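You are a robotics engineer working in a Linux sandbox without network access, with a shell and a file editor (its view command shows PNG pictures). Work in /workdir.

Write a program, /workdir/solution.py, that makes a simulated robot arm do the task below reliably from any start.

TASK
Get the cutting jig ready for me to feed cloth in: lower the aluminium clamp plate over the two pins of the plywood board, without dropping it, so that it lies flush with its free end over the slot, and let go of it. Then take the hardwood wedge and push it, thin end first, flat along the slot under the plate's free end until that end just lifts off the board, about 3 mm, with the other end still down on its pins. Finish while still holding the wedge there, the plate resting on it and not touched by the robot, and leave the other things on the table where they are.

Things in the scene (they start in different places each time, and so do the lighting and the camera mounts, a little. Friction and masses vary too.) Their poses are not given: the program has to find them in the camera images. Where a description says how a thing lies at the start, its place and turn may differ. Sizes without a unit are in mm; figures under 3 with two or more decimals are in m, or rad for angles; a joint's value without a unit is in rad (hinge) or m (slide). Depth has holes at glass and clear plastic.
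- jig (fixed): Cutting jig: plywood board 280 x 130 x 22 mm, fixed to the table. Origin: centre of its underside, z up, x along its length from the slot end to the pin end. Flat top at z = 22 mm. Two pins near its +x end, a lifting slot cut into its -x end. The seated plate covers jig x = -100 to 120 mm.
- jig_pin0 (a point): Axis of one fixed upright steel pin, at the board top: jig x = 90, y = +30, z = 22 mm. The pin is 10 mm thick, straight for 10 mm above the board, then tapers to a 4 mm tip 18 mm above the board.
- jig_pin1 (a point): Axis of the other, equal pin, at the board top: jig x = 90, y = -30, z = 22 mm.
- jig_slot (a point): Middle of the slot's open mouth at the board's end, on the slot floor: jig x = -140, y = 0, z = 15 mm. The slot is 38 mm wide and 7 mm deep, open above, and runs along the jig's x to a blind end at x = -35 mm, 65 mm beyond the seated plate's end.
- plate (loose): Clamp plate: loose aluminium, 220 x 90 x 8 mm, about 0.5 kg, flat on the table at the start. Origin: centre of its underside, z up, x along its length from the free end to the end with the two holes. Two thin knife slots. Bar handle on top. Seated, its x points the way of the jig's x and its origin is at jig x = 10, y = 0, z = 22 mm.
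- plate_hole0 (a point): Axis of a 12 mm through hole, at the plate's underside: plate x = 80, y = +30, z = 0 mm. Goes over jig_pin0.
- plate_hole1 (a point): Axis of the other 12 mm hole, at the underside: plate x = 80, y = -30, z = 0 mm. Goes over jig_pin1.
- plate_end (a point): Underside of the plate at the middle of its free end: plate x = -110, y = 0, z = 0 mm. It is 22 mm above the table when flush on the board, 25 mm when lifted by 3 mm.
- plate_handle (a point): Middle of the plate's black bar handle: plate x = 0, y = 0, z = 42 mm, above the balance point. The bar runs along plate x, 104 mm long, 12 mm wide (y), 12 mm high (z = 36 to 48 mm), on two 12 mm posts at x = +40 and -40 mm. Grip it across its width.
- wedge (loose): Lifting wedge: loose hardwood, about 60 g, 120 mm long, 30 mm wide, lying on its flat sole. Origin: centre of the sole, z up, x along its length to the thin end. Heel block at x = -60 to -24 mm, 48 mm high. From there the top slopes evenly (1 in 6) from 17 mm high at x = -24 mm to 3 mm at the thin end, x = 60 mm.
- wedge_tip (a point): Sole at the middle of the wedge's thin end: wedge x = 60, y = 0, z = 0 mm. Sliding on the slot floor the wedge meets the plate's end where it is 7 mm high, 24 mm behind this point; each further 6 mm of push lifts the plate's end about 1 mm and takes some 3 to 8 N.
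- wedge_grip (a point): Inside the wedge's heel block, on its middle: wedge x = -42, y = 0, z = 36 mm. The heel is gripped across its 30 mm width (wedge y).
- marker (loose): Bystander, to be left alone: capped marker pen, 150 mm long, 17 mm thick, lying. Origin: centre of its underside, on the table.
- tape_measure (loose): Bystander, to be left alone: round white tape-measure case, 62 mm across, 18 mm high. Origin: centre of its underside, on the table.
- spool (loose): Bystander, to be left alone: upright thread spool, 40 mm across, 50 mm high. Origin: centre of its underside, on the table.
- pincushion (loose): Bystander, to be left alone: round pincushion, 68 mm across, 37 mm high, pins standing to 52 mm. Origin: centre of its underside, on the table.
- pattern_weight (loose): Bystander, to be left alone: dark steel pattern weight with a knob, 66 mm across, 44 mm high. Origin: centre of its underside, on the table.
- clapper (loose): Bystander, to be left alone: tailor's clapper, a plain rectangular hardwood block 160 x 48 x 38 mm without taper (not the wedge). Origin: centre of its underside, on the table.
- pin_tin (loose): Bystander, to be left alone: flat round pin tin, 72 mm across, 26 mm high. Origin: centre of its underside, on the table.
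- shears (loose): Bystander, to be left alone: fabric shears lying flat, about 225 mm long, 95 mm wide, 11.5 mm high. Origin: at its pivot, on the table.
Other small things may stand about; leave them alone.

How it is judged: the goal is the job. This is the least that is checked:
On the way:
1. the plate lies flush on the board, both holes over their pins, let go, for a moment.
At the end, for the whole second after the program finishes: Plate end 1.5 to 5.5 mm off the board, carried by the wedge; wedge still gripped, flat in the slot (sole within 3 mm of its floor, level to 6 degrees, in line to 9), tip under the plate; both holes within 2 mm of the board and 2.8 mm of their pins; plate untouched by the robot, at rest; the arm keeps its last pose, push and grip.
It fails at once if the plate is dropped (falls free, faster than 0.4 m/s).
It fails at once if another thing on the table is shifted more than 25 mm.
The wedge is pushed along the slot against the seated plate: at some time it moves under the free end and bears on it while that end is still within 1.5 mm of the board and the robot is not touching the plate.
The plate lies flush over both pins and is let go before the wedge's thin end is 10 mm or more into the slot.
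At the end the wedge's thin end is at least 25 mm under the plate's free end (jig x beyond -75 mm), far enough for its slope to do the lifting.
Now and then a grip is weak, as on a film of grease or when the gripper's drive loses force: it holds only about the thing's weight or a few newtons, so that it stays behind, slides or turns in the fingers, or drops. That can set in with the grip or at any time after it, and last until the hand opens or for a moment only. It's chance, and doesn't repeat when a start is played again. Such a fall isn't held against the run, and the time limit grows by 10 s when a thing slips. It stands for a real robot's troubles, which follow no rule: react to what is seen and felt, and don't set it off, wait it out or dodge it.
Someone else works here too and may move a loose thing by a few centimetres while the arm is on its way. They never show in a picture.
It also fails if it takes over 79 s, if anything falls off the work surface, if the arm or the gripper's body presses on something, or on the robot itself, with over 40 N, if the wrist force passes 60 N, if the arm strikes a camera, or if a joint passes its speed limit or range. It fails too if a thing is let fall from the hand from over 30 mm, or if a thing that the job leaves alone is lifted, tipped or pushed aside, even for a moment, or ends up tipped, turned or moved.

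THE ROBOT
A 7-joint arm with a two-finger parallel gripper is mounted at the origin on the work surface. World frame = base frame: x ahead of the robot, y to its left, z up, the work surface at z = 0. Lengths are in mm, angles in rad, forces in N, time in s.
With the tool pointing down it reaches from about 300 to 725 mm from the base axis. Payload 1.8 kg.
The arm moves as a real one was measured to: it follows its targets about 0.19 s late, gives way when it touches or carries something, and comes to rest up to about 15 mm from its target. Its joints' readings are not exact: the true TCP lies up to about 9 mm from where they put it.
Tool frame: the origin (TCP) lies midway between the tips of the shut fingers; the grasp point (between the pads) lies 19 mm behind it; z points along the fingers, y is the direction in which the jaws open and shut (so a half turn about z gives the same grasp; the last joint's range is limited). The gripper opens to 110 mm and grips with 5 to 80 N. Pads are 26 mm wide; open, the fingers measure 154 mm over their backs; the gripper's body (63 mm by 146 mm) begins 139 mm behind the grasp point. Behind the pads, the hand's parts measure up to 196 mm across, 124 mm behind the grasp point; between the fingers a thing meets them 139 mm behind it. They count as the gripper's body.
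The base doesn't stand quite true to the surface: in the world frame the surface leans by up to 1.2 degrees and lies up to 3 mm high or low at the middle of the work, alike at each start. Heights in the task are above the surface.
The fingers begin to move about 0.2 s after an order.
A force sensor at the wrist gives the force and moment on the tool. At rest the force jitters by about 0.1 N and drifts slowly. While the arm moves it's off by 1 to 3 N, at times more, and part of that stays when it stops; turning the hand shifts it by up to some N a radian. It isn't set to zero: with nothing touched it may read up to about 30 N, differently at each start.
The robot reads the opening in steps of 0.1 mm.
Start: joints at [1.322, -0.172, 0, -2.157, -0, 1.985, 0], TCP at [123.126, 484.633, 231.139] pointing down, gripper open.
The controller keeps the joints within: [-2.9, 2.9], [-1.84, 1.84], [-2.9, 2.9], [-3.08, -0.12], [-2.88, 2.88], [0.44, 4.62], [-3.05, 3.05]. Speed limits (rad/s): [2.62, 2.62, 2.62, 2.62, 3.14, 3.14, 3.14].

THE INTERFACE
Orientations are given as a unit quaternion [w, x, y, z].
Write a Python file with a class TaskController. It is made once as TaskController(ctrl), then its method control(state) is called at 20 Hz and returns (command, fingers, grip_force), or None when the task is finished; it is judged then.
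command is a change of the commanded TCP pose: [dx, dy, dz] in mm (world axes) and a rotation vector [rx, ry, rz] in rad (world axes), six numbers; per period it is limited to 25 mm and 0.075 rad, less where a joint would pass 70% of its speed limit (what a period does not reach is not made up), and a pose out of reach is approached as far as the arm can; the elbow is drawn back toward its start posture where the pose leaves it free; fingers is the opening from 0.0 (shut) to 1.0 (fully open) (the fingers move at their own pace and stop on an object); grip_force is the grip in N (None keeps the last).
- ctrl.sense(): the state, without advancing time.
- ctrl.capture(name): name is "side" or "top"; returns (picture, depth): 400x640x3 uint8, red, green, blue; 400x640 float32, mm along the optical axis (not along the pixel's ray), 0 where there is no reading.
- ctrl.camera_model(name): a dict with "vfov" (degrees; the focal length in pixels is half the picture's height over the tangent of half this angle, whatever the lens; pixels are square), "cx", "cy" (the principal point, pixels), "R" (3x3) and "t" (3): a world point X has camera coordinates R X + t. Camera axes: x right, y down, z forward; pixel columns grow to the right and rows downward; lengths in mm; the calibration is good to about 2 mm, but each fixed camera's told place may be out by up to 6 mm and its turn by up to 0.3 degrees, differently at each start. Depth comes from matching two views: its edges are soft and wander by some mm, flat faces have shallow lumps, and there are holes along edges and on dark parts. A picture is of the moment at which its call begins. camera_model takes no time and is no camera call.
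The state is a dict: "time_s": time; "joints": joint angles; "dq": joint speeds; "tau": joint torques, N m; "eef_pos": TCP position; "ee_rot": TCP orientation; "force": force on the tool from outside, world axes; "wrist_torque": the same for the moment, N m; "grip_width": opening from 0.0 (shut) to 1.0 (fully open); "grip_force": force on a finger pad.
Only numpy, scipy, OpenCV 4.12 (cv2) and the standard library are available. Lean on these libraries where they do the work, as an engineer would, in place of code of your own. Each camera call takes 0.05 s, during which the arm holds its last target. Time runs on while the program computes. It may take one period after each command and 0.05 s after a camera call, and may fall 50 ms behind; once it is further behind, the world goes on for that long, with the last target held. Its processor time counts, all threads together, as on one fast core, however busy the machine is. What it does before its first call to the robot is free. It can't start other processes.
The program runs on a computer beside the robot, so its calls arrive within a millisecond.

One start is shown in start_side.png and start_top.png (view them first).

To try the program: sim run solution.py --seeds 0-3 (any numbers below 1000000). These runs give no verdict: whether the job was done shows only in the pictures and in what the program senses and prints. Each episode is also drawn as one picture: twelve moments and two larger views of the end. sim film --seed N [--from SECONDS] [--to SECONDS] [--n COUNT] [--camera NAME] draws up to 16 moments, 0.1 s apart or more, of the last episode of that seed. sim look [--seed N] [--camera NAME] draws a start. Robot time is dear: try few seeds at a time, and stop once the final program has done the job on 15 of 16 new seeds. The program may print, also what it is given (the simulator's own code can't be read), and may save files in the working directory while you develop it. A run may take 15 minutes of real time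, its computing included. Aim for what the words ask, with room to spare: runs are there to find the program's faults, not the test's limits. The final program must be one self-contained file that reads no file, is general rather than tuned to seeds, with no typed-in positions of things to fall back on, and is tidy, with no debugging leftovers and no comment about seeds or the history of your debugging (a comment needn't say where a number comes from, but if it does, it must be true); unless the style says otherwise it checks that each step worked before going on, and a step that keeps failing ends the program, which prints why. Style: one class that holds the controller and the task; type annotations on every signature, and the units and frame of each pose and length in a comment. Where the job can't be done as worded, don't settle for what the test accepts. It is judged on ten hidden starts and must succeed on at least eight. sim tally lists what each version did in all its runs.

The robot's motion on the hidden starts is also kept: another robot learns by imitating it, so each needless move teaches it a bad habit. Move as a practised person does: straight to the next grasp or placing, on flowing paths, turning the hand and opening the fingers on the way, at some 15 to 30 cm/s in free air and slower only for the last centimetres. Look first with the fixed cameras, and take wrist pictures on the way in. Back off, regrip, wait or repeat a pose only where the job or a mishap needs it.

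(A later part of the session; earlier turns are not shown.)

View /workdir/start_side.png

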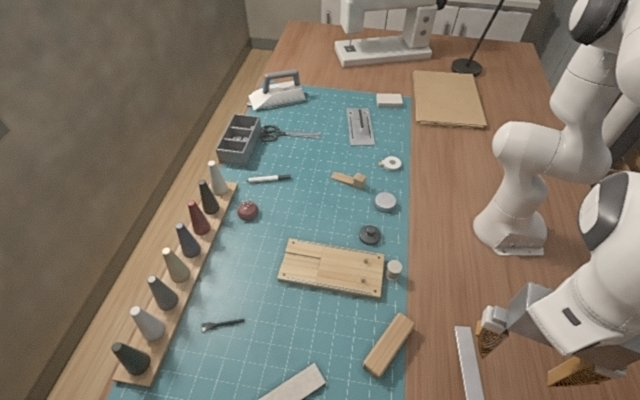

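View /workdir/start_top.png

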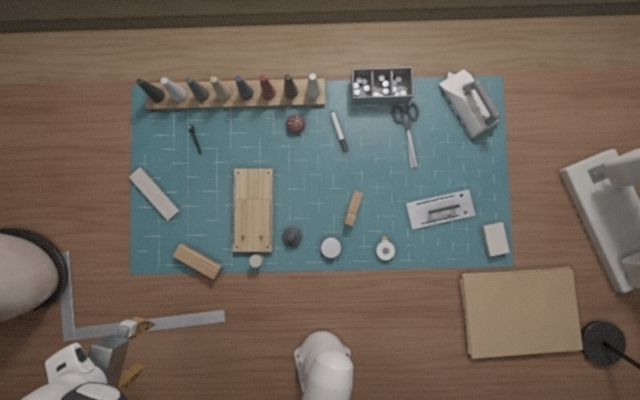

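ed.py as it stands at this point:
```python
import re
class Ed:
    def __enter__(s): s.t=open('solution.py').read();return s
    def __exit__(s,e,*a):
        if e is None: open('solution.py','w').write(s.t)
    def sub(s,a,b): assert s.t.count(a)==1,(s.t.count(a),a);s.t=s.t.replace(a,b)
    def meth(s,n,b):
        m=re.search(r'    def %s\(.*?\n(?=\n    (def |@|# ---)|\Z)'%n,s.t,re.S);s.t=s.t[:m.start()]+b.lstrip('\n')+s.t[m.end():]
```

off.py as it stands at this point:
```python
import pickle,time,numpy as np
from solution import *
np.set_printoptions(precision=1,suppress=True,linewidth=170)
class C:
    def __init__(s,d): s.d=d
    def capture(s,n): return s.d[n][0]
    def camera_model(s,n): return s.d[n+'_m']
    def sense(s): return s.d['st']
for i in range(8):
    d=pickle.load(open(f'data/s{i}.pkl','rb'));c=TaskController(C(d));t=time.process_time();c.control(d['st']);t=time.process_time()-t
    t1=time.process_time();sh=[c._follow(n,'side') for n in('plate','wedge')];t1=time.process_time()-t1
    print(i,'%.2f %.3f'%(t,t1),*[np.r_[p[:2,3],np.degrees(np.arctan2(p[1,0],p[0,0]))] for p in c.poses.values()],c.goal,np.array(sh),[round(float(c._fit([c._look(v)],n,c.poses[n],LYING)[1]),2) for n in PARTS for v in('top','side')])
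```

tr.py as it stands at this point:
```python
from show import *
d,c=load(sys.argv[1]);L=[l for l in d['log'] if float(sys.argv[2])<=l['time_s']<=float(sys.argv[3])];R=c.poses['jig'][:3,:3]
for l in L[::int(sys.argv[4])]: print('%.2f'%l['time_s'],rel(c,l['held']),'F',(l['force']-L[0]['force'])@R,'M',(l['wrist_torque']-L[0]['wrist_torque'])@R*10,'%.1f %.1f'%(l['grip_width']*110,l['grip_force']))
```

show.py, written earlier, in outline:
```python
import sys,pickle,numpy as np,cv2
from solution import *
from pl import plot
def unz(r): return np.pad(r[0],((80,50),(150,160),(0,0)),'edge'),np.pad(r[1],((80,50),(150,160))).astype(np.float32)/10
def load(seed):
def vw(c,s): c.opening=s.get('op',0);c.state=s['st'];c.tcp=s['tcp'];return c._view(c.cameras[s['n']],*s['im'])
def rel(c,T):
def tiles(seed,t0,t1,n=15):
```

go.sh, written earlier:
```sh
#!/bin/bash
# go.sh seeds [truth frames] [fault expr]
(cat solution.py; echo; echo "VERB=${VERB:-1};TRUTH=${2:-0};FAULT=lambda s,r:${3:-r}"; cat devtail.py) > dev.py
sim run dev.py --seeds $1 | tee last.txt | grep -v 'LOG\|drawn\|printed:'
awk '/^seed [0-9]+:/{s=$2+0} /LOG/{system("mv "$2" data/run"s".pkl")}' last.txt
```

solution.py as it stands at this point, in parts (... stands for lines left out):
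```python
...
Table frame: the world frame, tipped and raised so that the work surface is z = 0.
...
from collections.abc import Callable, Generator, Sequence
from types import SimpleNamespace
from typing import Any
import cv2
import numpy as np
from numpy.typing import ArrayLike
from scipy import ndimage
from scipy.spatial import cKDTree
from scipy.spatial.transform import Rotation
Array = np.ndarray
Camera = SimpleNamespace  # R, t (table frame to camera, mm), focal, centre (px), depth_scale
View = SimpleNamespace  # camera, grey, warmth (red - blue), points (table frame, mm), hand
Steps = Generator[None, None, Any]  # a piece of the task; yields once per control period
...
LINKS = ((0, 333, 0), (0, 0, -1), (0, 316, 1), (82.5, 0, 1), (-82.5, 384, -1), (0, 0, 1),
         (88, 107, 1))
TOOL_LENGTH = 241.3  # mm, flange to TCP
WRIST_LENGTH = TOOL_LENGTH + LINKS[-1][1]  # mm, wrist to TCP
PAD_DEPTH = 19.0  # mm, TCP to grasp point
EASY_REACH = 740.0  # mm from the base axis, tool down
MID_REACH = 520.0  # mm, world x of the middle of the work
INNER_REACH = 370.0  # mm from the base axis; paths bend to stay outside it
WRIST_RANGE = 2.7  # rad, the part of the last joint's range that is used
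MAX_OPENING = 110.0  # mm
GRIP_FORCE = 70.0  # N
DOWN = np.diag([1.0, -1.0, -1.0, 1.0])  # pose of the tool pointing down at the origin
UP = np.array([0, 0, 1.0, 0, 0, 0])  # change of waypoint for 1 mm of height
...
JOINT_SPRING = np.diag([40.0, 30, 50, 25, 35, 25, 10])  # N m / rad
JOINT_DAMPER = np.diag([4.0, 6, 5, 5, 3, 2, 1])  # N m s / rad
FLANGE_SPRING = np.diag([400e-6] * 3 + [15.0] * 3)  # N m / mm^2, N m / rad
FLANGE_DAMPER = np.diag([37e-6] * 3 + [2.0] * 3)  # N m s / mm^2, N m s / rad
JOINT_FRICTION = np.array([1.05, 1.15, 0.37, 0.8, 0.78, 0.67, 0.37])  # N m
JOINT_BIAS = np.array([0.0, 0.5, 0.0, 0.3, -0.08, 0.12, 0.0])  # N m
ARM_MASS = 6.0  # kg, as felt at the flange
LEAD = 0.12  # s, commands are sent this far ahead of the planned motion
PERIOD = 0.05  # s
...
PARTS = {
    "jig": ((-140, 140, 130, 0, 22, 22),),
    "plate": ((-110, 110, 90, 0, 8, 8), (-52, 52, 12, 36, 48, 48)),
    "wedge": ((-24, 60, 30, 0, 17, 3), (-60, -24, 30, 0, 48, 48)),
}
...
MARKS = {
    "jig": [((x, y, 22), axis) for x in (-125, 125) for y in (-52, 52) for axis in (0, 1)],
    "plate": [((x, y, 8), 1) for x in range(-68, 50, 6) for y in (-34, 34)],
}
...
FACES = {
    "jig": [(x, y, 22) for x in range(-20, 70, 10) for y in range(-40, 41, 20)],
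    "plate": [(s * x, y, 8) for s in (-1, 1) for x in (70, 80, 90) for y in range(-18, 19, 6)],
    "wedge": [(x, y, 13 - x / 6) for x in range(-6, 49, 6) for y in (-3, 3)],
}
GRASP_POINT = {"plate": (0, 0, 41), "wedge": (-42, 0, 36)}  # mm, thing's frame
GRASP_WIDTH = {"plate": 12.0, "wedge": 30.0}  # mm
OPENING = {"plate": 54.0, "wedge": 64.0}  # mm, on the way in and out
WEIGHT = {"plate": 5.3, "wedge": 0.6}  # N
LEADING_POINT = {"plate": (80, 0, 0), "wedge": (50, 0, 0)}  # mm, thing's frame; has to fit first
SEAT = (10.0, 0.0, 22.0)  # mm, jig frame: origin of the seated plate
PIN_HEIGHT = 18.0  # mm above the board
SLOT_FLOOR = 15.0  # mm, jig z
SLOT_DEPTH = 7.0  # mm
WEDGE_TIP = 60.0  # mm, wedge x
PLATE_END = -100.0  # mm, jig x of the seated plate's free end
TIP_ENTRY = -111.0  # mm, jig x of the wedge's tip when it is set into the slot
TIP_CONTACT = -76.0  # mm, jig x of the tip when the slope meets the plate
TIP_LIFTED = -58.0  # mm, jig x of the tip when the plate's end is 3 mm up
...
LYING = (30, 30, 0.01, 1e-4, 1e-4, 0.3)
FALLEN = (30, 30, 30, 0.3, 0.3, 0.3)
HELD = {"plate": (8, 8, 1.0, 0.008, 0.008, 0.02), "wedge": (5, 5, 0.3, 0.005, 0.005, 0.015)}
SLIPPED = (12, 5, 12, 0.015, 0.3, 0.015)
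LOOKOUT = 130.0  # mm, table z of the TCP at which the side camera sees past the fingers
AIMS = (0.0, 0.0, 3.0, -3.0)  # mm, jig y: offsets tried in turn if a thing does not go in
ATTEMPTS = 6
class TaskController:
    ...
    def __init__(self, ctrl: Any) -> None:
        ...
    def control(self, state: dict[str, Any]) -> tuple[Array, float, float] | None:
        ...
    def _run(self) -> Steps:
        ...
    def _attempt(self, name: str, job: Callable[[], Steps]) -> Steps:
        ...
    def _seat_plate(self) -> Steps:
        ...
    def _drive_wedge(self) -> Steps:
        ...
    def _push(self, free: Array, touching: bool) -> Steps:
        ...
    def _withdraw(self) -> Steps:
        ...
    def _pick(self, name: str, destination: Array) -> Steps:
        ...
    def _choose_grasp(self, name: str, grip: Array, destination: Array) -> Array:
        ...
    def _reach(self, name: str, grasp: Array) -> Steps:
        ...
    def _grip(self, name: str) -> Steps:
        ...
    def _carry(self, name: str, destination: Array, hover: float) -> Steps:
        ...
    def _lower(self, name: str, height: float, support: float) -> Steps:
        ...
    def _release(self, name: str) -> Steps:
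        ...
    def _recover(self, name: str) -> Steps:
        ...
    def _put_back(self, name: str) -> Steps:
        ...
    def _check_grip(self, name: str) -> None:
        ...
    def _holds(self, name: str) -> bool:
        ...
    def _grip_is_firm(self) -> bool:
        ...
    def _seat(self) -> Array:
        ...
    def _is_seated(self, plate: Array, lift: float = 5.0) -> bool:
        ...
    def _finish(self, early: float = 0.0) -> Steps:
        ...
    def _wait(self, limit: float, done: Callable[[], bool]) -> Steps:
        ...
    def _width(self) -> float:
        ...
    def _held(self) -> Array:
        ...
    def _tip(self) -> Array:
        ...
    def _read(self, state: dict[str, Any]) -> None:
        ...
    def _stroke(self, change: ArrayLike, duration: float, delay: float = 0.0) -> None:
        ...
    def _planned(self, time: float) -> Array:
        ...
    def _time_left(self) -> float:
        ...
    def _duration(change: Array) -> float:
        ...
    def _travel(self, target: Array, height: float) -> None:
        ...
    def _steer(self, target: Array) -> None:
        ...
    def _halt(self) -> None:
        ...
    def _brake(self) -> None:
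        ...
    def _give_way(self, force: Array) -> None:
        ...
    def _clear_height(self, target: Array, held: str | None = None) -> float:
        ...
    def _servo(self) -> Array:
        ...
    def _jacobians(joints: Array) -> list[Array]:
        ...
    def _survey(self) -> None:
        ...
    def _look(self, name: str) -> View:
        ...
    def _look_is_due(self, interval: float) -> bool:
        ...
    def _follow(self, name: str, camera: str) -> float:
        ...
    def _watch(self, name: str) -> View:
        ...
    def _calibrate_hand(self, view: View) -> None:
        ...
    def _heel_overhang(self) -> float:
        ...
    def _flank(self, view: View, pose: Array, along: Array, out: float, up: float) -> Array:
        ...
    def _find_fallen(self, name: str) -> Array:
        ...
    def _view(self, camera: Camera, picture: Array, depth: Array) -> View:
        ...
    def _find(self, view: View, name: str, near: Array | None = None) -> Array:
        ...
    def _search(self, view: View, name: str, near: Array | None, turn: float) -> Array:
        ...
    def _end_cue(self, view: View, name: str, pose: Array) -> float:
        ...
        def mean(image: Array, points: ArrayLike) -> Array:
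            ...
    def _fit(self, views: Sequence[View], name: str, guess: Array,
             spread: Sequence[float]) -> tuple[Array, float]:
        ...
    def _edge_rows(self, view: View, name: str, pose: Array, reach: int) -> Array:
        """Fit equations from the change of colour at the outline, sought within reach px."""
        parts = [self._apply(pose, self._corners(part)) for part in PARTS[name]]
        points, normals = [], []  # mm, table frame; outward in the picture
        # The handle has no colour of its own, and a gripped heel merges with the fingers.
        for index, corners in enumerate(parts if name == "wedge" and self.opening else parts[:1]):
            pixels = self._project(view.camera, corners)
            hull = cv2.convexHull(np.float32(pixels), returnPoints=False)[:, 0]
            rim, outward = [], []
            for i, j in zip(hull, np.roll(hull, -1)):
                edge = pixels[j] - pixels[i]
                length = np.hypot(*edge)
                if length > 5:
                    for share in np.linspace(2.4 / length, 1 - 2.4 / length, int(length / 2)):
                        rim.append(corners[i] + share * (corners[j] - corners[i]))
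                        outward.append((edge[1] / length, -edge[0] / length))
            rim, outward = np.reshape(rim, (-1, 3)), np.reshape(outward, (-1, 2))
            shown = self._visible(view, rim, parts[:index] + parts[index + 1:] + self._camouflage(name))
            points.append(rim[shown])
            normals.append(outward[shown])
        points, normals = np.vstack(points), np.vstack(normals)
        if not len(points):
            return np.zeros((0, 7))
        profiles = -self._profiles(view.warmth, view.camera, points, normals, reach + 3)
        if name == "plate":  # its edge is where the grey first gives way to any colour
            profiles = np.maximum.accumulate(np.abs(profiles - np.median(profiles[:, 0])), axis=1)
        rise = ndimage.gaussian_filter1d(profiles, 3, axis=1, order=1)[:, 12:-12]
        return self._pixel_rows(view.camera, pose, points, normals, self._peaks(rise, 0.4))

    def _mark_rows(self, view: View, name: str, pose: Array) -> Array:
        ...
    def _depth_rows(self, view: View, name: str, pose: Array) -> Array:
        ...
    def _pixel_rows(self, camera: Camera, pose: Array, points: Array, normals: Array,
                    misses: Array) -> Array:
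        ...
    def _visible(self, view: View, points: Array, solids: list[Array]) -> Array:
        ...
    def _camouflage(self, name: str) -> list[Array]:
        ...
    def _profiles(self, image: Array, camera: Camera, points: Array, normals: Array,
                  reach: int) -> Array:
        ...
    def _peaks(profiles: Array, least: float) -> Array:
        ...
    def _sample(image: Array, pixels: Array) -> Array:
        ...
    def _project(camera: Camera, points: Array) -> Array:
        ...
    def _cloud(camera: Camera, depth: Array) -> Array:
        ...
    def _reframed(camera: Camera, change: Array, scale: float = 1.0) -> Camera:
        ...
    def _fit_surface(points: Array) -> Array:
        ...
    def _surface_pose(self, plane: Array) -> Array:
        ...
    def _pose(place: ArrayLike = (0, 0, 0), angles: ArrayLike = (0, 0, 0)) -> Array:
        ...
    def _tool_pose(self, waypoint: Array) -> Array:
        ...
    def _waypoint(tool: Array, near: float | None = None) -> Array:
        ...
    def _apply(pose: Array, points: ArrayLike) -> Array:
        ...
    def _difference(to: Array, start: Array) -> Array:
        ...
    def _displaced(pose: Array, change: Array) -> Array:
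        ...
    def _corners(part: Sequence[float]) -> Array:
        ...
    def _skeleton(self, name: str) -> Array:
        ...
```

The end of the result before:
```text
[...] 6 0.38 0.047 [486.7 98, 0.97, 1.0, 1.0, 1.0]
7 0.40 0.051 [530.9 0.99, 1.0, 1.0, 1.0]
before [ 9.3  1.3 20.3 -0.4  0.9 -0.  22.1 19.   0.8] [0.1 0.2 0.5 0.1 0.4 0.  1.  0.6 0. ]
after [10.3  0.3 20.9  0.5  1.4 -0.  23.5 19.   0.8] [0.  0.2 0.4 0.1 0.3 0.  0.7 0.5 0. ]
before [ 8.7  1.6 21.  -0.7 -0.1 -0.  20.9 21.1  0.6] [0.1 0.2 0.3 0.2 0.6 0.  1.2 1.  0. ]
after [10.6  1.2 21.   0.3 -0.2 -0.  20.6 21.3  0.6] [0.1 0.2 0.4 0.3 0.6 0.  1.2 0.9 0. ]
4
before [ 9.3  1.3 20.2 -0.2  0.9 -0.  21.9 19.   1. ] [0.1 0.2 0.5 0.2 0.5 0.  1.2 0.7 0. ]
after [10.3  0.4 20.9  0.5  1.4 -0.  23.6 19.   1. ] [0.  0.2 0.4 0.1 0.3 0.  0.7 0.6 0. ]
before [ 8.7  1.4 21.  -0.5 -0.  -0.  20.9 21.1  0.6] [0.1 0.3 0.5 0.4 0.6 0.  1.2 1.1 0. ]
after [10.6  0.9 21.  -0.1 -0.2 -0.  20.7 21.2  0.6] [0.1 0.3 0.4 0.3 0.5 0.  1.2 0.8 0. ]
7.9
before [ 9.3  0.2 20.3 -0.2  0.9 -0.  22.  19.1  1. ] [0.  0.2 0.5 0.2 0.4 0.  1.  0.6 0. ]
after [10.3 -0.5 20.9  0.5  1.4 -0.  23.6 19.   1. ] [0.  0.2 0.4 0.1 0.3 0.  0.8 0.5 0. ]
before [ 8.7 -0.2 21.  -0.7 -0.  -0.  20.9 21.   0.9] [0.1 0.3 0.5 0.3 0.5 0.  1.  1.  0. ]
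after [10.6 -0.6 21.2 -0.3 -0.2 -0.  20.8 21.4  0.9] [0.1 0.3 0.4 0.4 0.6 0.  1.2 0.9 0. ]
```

```bash
cd /workdir; python3 - <<'E'
from ed import Ed
with Ed() as e:
    e.sub('''            pixels = self._project(view.camera, corners)
            hull''','''            if name == "plate":  # its sides mirror their surroundings, so only its top shows
                corners = corners[1::2]
            pixels = self._project(view.camera, corners)
            hull''')
E
python3 off.py | cut -c1-20,125-; ./go.sh 1-4; python3 show.py 1 0 40
```

View /workdir/pics/p.png

```text
0 0.53 0.048 [ 487.3] [0. 0.] [1.0, 1.0, 0.85, 0.98, 1.0, 1.0]
1 0.40 0.054 [ 585.1] [0. 0.] [1.0, 1.0, 0.92, 0.86, 1.0, 1.0]
2 0.41 0.048 [ 500.10. 0.] [1.0, 1.0, 0.99, 0.98, 1.0, 1.0]
3 0.40 0.051 [504.8 0.] [1.0, 1.0, 1.0, 0.97, 1.0, 1.0]
4 0.37 0.049 [495.7 0. 0.] [1.0, 0.97, 0.93, 1.0, 1.0, 1.0]
5 0.37 0.043 [542.8 0.] [1.0, 1.0, 0.77, 1.0, 1.0, 1.0]
6 0.37 0.045 [486.8 0. 0.] [1.0, 0.99, 0.97, 1.0, 1.0, 1.0]
7 0.36 0.043 [530.6 0.] [1.0, 1.0, 0.95, 1.0, 1.0, 1.0]
seed 1: ran (23.4 s, 0.55 s of it while the program computed)
  peaks (forces smoothed over 0.04 s; joint_speed as a share of its limit): {'wrist_N': 7.82, 'joint_speed': 0.61}
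      6.19 picked plate [263.7 517.    0.   22.3  -0.    0. ] kin [263.7 517.    0.   22.3  -0.    0. ] w 9.0
      10.79 hover plate [ 9.8  2.  47.1 -0.  -0.   0.1] kin [-0.1  7.7 47.4 -0.5  0.2 -0.2] w 9.0
      11.99 down plate [ 9.   0.2 21.5 -0.   0.1  0.1] kin [-0.9  5.8 21.8 -0.5  0.4 -0.1] w 9.0
      11.99 release plate [ 9.   0.1 21.8 -0.9  0.4 -0.3] kin [ 7.2 -1.2 21.8 -0.5  0.4 -0.1] w 9.0
      15.94 picked wedge [ 63.8 311.7   0.   82.1  -0.   -0. ] kin [ 63.8 311.7   0.   82.1  -0.   -0. ] w 27.8
      18.99 hover wedge [-171.1    1.7   31.    -0.1    0.1    0.1] kin [-171.4    1.6   31.    -0.1    0.1    0.1] w 27.8
      19.74 down wedge [-171.     0.7   14.6   -0.     0.     0.1] kin [-171.3    0.6   14.6    0.     0.     0.1] w 27.8
      21.39 pushed [-116.1    2.5   16.3   -0.2    0.4   -0. ] kin [-120.1    2.4   16.4   -0.1    0.4   -0. ] w 27.8
    Done: the plate is on its pins and its free end rests on the wedge.
      heel [-2.0, 1.0] cal [-9.6  4.6 -0. ]
seed 2: ran (24.39 s, 0.49 s of it while the program computed)
  peaks (forces smoothed over 0.04 s; joint_speed as a share of its limit): {'wrist_N': 8.25, 'joint_speed': 0.36}; upsets: ['plate was moved 19 mm at 3.4 s']
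      3.89 follow plate side 20.7
      5.44 picked plate [149.1 545.4  -0.   18.   -0.    0. ] kin [149.1 545.4  -0.   18.   -0.    0. ] w 9.0
      9.79 hover plate [10.5  1.3 46.2  0.4 -0.1 -0. ] kin [ 1.6  4.4 46.5 -0.7  0.  -0.3] w 9.0
      10.94 down plate [10.8  0.1 21.5  0.1 -0.1  0.2] kin [ 2.   3.2 21.9 -1.   0.  -0.1] w 9.0
      10.94 release plate [ 9.7  0.2 21.3 -0.6  0.2 -0.2] kin [-0.9  0.4 21.9 -1.   0.  -0.1] w 9.0
      16.04 picked wedge [ -60.4  367.5   -0.  -147.4   -0.     0. ] kin [ -60.4  367.5   -0.  -147.4   -0.     0. ] w 27.6
      19.94 hover wedge [-171.9   -0.8   31.    -0.1    0.    -0. ] kin [-171.4    0.1   31.    -0.1   -0.    -0. ] w 27.6
      20.74 down wedge [-171.2   -0.6   14.5    0.    -0.    -0.1] kin [-170.7    0.3   14.6    0.    -0.    -0.1] w 27.6
      22.44 pushed [-115.8    0.7   15.1    0.     0.3   -0.1] kin [-116.7    1.7   15.2    0.     0.3   -0.1] w 27.6
    Done: the plate is on its pins and its free end rests on the wedge.
      heel [2.0, 3.0] cal [2.3 3.3 0. ]
seed 3: ran (25.29 s, 0.49 s of it while the program computed)
  peaks (forces smoothed over 0.04 s; joint_speed as a share of its limit): {'wrist_N': 8.23, 'joint_speed': 0.42}; upsets: ['plate was moved 25 mm at 3.1 s']
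      3.39 follow plate top 23.9
      5.54 picked plate [-44.2 395.    0.  -87.7   0.    0. ] kin [-44.2 395.    0.  -87.7   0.    0. ] w 9.0
      6.79 SLIP plate [ 4.1 -6.9  8.6  0.1  5.9  0. ]
      7.19 SLIP plate [ 0.5 -3.4 -9.7  1.4 -4.9  0.5]
      9.44 hover plate [ 9.1  2.2 46.6 -0.4  0.2  0.1] kin [15.3  4.2 46.7  0.2  0.3 -0.2] w 9.0
      10.54 down plate [12.1 -1.1 23.1  0.2 -0.1  0. ] kin [18.2  0.9 23.2  0.9 -0.  -0.2] w 9.0
      10.54 release plate [10.  -0.1 22.8 -0.6  0.4 -0.4] kin [17.1  0.4 23.3  0.9 -0.  -0.2] w 9.0
      16.34 picked wedge [-108.4  139.     0.   177.8    0.    -0. ] kin [-108.4  139.     0.   177.8    0.    -0. ] w 27.5
      20.54 SLIP wedge [14.8  1.2 -1.8  0.1 -4.8  0. ]
      20.94 hover wedge [-172.5   -1.3   31.     0.2   -1.     0. ] kin [-174.1   -1.4   31.     0.2   -1.     0. ] w 27.5
      21.69 down wedge [-171.2    0.1   15.1    0.    -0.     0.1] kin [-172.8    0.    15.1    0.    -0.     0.1] w 27.5
      23.34 pushed [-116.5   -1.    15.5    0.1    0.3    0.1] kin [-120.1   -1.    15.5    0.1    0.3    0.1] w 27.5
    Done: the plate is on its pins and its free end rests on the wedge.
      heel [29.0, 3.0] cal [1.2 0.3 0. ]
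seed 4: ran (23.06 s, 0.51 s of it while the program computed)
  peaks (forces smoothed over 0.04 s; joint_speed as a share of its limit): {'wrist_N': 8.82, 'joint_speed': 0.41}
      5.61 picked plate [-82.5 542.7   0.   41.1  -0.    0. ] kin [-82.5 542.7   0.   41.1  -0.    0. ] w 9.0
      9.91 hover plate [ 8.7  1.3 47.5 -0.1  0.   0. ] kin [ 2.2 -0.1 47.5 -1.1  0.3 -0.2] w 5.9
      10.91 down plate [12.8 -0.1 24.5  0.3 -0.1  0.2] kin [ 6.3 -1.5 24.4 -0.7  0.2 -0.1] w 5.9
      10.91 release plate [10.6 -0.5 23.8 -1.1  0.4 -0.1] kin [16.9 -0.6 24.4 -0.7  0.2 -0.1] w 5.9
      14.61 picked wedge [-126.6  320.    -0.  -144.1    0.    -0. ] kin [-126.6  320.    -0.  -144.1    0.    -0. ] w 27.0
      17.36 SLIP wedge [-5.8  1.9 -1.  -0.  -5.8  0. ]
      18.36 SLIP wedge [-8.   3.8 -0.4 -0.2  4.1 -0. ]
      18.61 hover wedge [-171.5   -0.6   28.     0.     3.3    0. ] kin [-171.8   -0.2   28.    -0.     3.3    0. ] w 27.0
      19.56 down wedge [-171.     0.5   13.3   -0.    -0.    -0. ] kin [-171.3    1.    13.3   -0.1   -0.    -0. ] w 27.0
      21.11 pushed [-116.9   -0.8   13.3    0.1    0.2   -0.1] kin [-120.8   -0.3   13.3    0.     0.2   -0.1] w 27.0
    Done: the plate is on its pins and its free end rests on the wedge.
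      heel [23.0, 22.0] cal [-10.6   1.7  -0.1]
4 run
```

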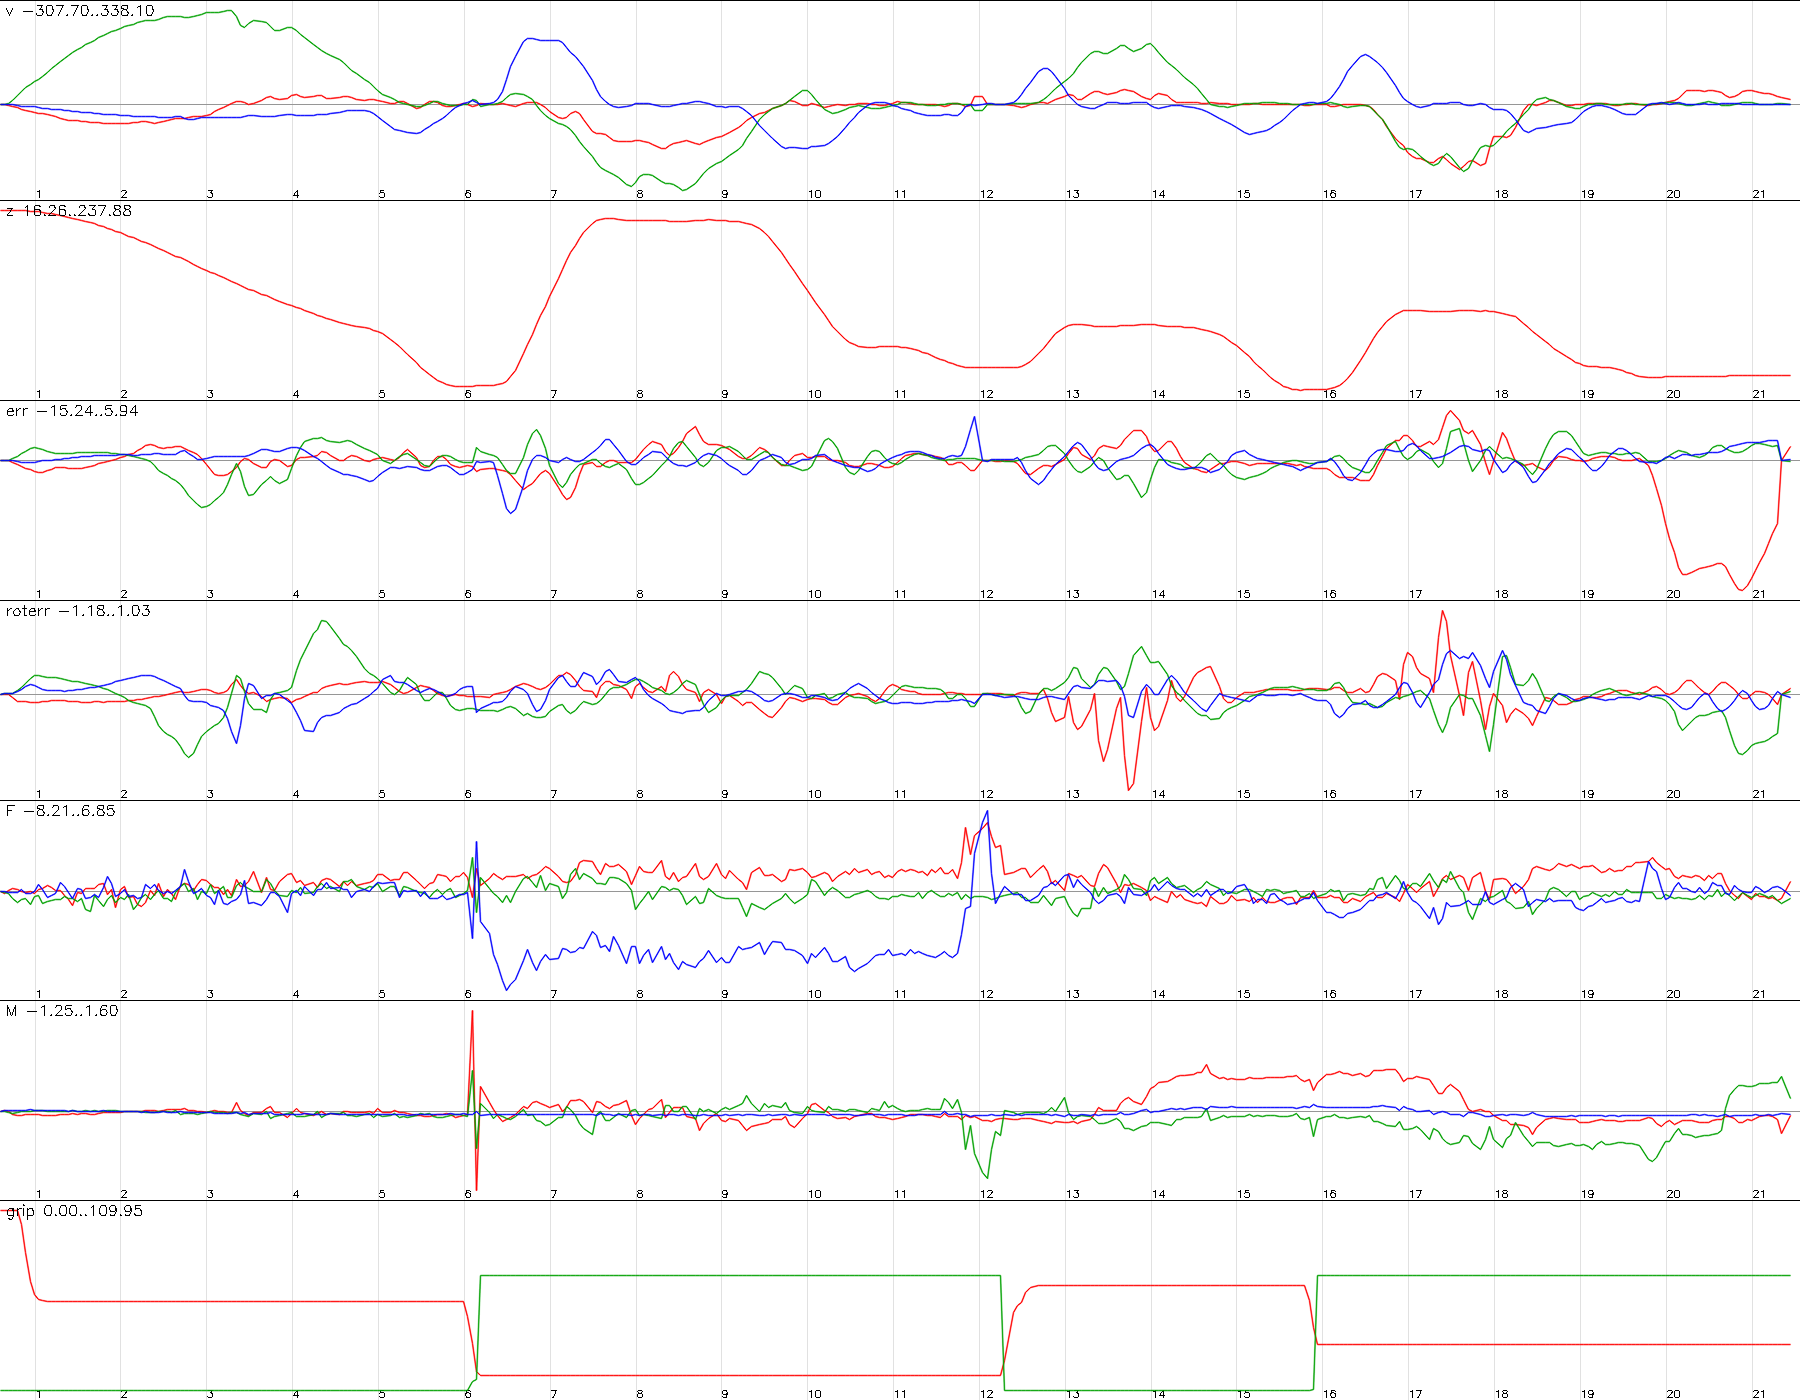

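```bash
cd /workdir; python3 tr.py 1 19.3 22 2; echo; python3 tr.py 3 21.3 24 2; echo; python3 tr.py 4 5.5 11 6;  python3 -c "
from show import *
save(tiles(3,6,7.3,3)+tiles(3,19.2,24,12)+tiles(4,4.8,11,5)+tiles(4,16.8,22,10))"
```

View /workdir/pics/z.png

```text
19.34 [-170.5    0.9   26.4   -0.    -0.1    0.1] F [0. 0. 0.] M [0. 0. 0.] 27.8 69.8
19.44 [-170.8    0.7   24.4    0.    -0.     0. ] F [-0.2  0.1  0.2] M [-0.2  0.2 -0.1] 27.8 69.8
19.54 [-171.1    0.8   21.1    0.     0.     0. ] F [ 0.2  0.5 -0.1] M [-0.1  0.1 -0. ] 27.8 69.8
19.64 [-170.8    0.9   17.3   -0.    -0.     0.1] F [0.6 0.3 0. ] M [ 0.  -0.1  0. ] 27.8 69.8
19.79 [-171.1    0.7   14.5    0.     0.     0.1] F [0.6 0.3 3.3] M [ 0.5 -2.5 -0.1] 27.8 69.8
19.89 [-171.3    0.7   14.7    0.1    0.1    0.1] F [ 0.5 -0.2  2.4] M [-0.4 -2.2 -0.1] 27.8 69.8
19.99 [-171.1    0.9   15.3   -0.     0.1    0.1] F [-0.1  0.1  0.2] M [-0.3  0.4 -0. ] 27.8 69.8
20.09 [-170.2    1.8   15.1   -0.     0.2    0.2] F [-0.7 -0.2  1.1] M [-0.7  1.6 -0.1] 27.8 69.8
20.19 [-168.3    2.    15.4    0.1    0.5    0.2] F [-0.6 -0.2  1. ] M [-0.   1.6 -0. ] 27.8 69.8
20.29 [-163.5    1.5   15.4    0.1    0.3    0.2] F [-0.7 -0.3  0.8] M [0.  1.4 0.1] 27.8 69.8
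20.39 [-158.5    1.2   15.5    0.     0.3    0.1] F [-0.6  0.1  1.2] M [-0.4  1.2  0. ] 27.8 69.8
20.49 [-153.8    1.7   15.6   -0.     0.3    0.1] F [-0.6  0.   0.9] M [-0.4  1.4  0. ] 27.8 69.8
20.59 [-149.     2.6   15.7    0.1    0.2    0.2] F [-0.4  0.5  1.3] M [ 0.1  1.6 -0.1] 27.8 69.8
20.69 [-144.9    2.3   15.9    0.1    0.3    0.3] F [-1.2  0.3  0.6] M [0.7 5.6 0.1] 27.8 69.8
20.79 [-138.9    1.8   15.9    0.     0.6    0.1] F [-2.3 -0.3  1.3] M [0.3 8.6 0. ] 27.8 69.8
20.89 [-135.2    1.8   16.    -0.1    0.8    0. ] F [-2.   0.3  0.8] M [-0.3  9.3  0. ] 27.8 69.8
20.99 [-130.3    2.5   16.    -0.     0.6    0.1] F [-2.5 -0.1  0.7] M [-0.1  9.1  0. ] 27.8 69.8
21.09 [-125.8    2.8   16.1   -0.     0.6    0.3] F [-2.3  0.2  1. ] M [ 0.6  9.5 -0. ] 27.8 69.8
21.19 [-121.8    2.5   16.1   -0.     0.6    0.2] F [-2.5 -0.1  0.9] M [0.8 9.7 0.1] 27.8 69.8
21.29 [-118.5    2.4   16.2   -0.1    0.5    0. ] F [-2.6 -0.4  1.2] M [0.1 9.8 0.2] 27.8 69.8
21.44 [-115.5    2.5   16.4   -0.1    0.4    0. ] F [-1.  -0.2  0.5] M [0.8 7.2 0.1] 27.8 69.8

21.34 [-170.4    1.4   26.3    0.2   -0.     0.1] F [0. 0. 0.] M [0. 0. 0.] 27.5 70.0
21.44 [-171.1    2.1   22.7    0.    -0.1    0. ] F [ 0.3 -0.   0.3] M [ 0.4 -0.3 -0. ] 27.5 70.0
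21.54 [-171.4    1.4   18.7   -0.1   -0.1    0. ] F [ 0.5  0.1 -0.1] M [ 0. -0.  0.] 27.5 70.0
21.64 [-171.2    0.2   15.5   -0.1   -0.     0.1] F [-0.3  0.1  2.8] M [ 1.7 -1.2  0.5] 27.5 70.0
21.79 [-171.2   -0.    15.     0.2   -0.     0. ] F [ 0.2 -0.1  4. ] M [ 0.7 -3.9  0.1] 27.5 70.0
21.89 [-171.3    0.    15.5    0.1   -0.    -0. ] F [-0.  -0.1  1.7] M [-0.3 -2.7 -0. ] 27.5 70.0
21.99 [-170.7    0.4   16.2    0.1    0.     0.1] F [-0.2 -0.1 -0. ] M [ 0.   0.4 -0. ] 27.5 70.0
22.09 [-167.9   -0.4   15.7    0.1    0.     0.2] F [-0.4  0.1  0.6] M [0.1 0.1 0.2] 27.5 70.0
22.19 [-164.1   -1.6   15.8    0.1    0.1    0.1] F [-0.3 -0.3  0.9] M [-0.4  0.3  0.1] 27.5 70.0
22.29 [-158.8   -1.8   15.9    0.1    0.     0.2] F [ 0.2 -0.2  0.6] M [-0.3 -0.2  0. ] 27.5 70.0
22.39 [-153.6   -1.6   15.5    0.1   -0.     0.2] F [ 0.2 -0.3  0.9] M [-0.2 -0.4  0.1] 27.5 70.0
22.49 [-149.5   -1.5   15.7    0.1    0.     0.1] F [ 0.2 -0.1  0.4] M [-0.2 -0.1  0. ] 27.5 70.0
22.59 [-144.5   -1.2   15.5    0.1   -0.     0.2] F [-0.3  0.1  1. ] M [-0.1 -0.3  0. ] 27.5 70.0
22.69 [-140.    -1.2   15.5    0.1    0.     0.2] F [-0.2  0.   1.4] M [-0.2  0.1  0.1] 27.5 70.0
22.79 [-135.5   -1.5   15.7    0.1    0.3    0.1] F [-2.2 -0.6  0.6] M [-0.2  6.8  0. ] 27.5 70.0
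22.89 [-132.9   -1.6   16.     0.1    0.6    0. ] F [-2.1 -0.4  0.5] M [-0.4  7.3  0. ] 27.5 70.0
22.99 [-128.1   -1.3   15.7    0.1    0.5    0. ] F [-2.5 -0.1  0.7] M [-0.1  6.7  0. ] 27.5 70.0
23.09 [-123.8   -1.4   15.7    0.1    0.4    0. ] F [-2.2 -0.3  0.4] M [-0.3  6.7  0. ] 27.5 70.0
23.19 [-120.1   -1.3   15.6    0.1    0.4    0.1] F [-2.3 -0.5  0.5] M [-0.3  6.6  0. ] 27.5 70.0
23.29 [-117.4   -1.1   15.5    0.1    0.3    0.1] F [-2.4 -0.4  0.7] M [-0.3  6.8  0.1] 27.5 70.0

5.51 [ -83.2  542.4   21.3 -138.9   -0.2 -180. ] F [0. 0. 0.] M [0. 0. 0.] 28.2 0.0
5.86 [-79.8 539.5   2.6  41.3   0.    0.3] F [ 0.4  0.2 -6.5] M [ 0.  -0.4  0.1] 9.0 70.0
6.21 [-82.4 544.1  63.1  40.8   0.6  -0.2] F [-0.7 -0.3 -4.4] M [0.9 1.2 0. ] 9.0 70.0
6.56 [-79.8 529.7 142.8  39.3  -0.2  -0.1] F [-0.3  0.2 -4. ] M [ 1.7 -0.4  0.1] 9.0 70.0
6.91 [-67.7 474.6 196.5  37.4  -0.1  -0.2] F [-0.5  0.5 -3.1] M [2.8 0.6 0.3] 9.0 70.0
7.21 [-52.7 402.4 200.4  30.9  -0.3   0.3] F [ 0.1  1.6 -4.7] M [2.5 0.1 0.2] 5.9 70.0
7.56 [-32.7 293.5 199.1  22.6  -0.1   0.3] F [-0.1 -0.1 -4.1] M [0.6 0.4 0.3] 5.9 70.0
7.91 [-15.6 188.2 199.   14.3  -0.1   0.3] F [-0.  -1.3 -4.5] M [0.3 0.5 0.6] 5.9 70.0
8.26 [  0.5  79.4 198.8   6.3  -0.   -0.1] F [-0.2 -2.3 -4.3] M [-2.7  0.2  0.7] 5.9 70.0
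8.66 [  9.   19.5 194.4   1.6  -0.3   0.3] F [-0.8 -1.4 -3.8] M [-1.9  1.6  0.7] 5.9 70.0
9.01 [ 10.7  -4.1 156.8  -0.6  -0.1  -0.2] F [-0.2 -1.1 -4.6] M [-1.7  1.   0.8] 5.9 70.0
9.41 [10.6  2.1 96.6 -0.5  0.1  0. ] F [-0.6 -1.3 -4.8] M [-0.7  2.   0.8] 5.9 70.0
9.76 [ 9.2  3.9 54.9  0.3 -0.   0.2] F [-0.3 -0.2 -5.1] M [-0.1  1.3  0.8] 5.9 70.0
10.11 [ 9.5 -0.4 46.7 -0.1  0.1  0. ] F [-0.2 -0.7 -4.7] M [-0.1  0.6  0.8] 5.9 70.0
10.41 [10.   0.7 42.6  0.   0.   0.1] F [ 0.1 -0.5 -4.6] M [-0.4  1.1  0.8] 5.9 70.0
10.71 [10.5  0.5 30.2  0.1 -0.   0.1] F [ 3.4 -1.2  1.9] M [ -4.4 -13.1   0.3] 5.9 70.0
```

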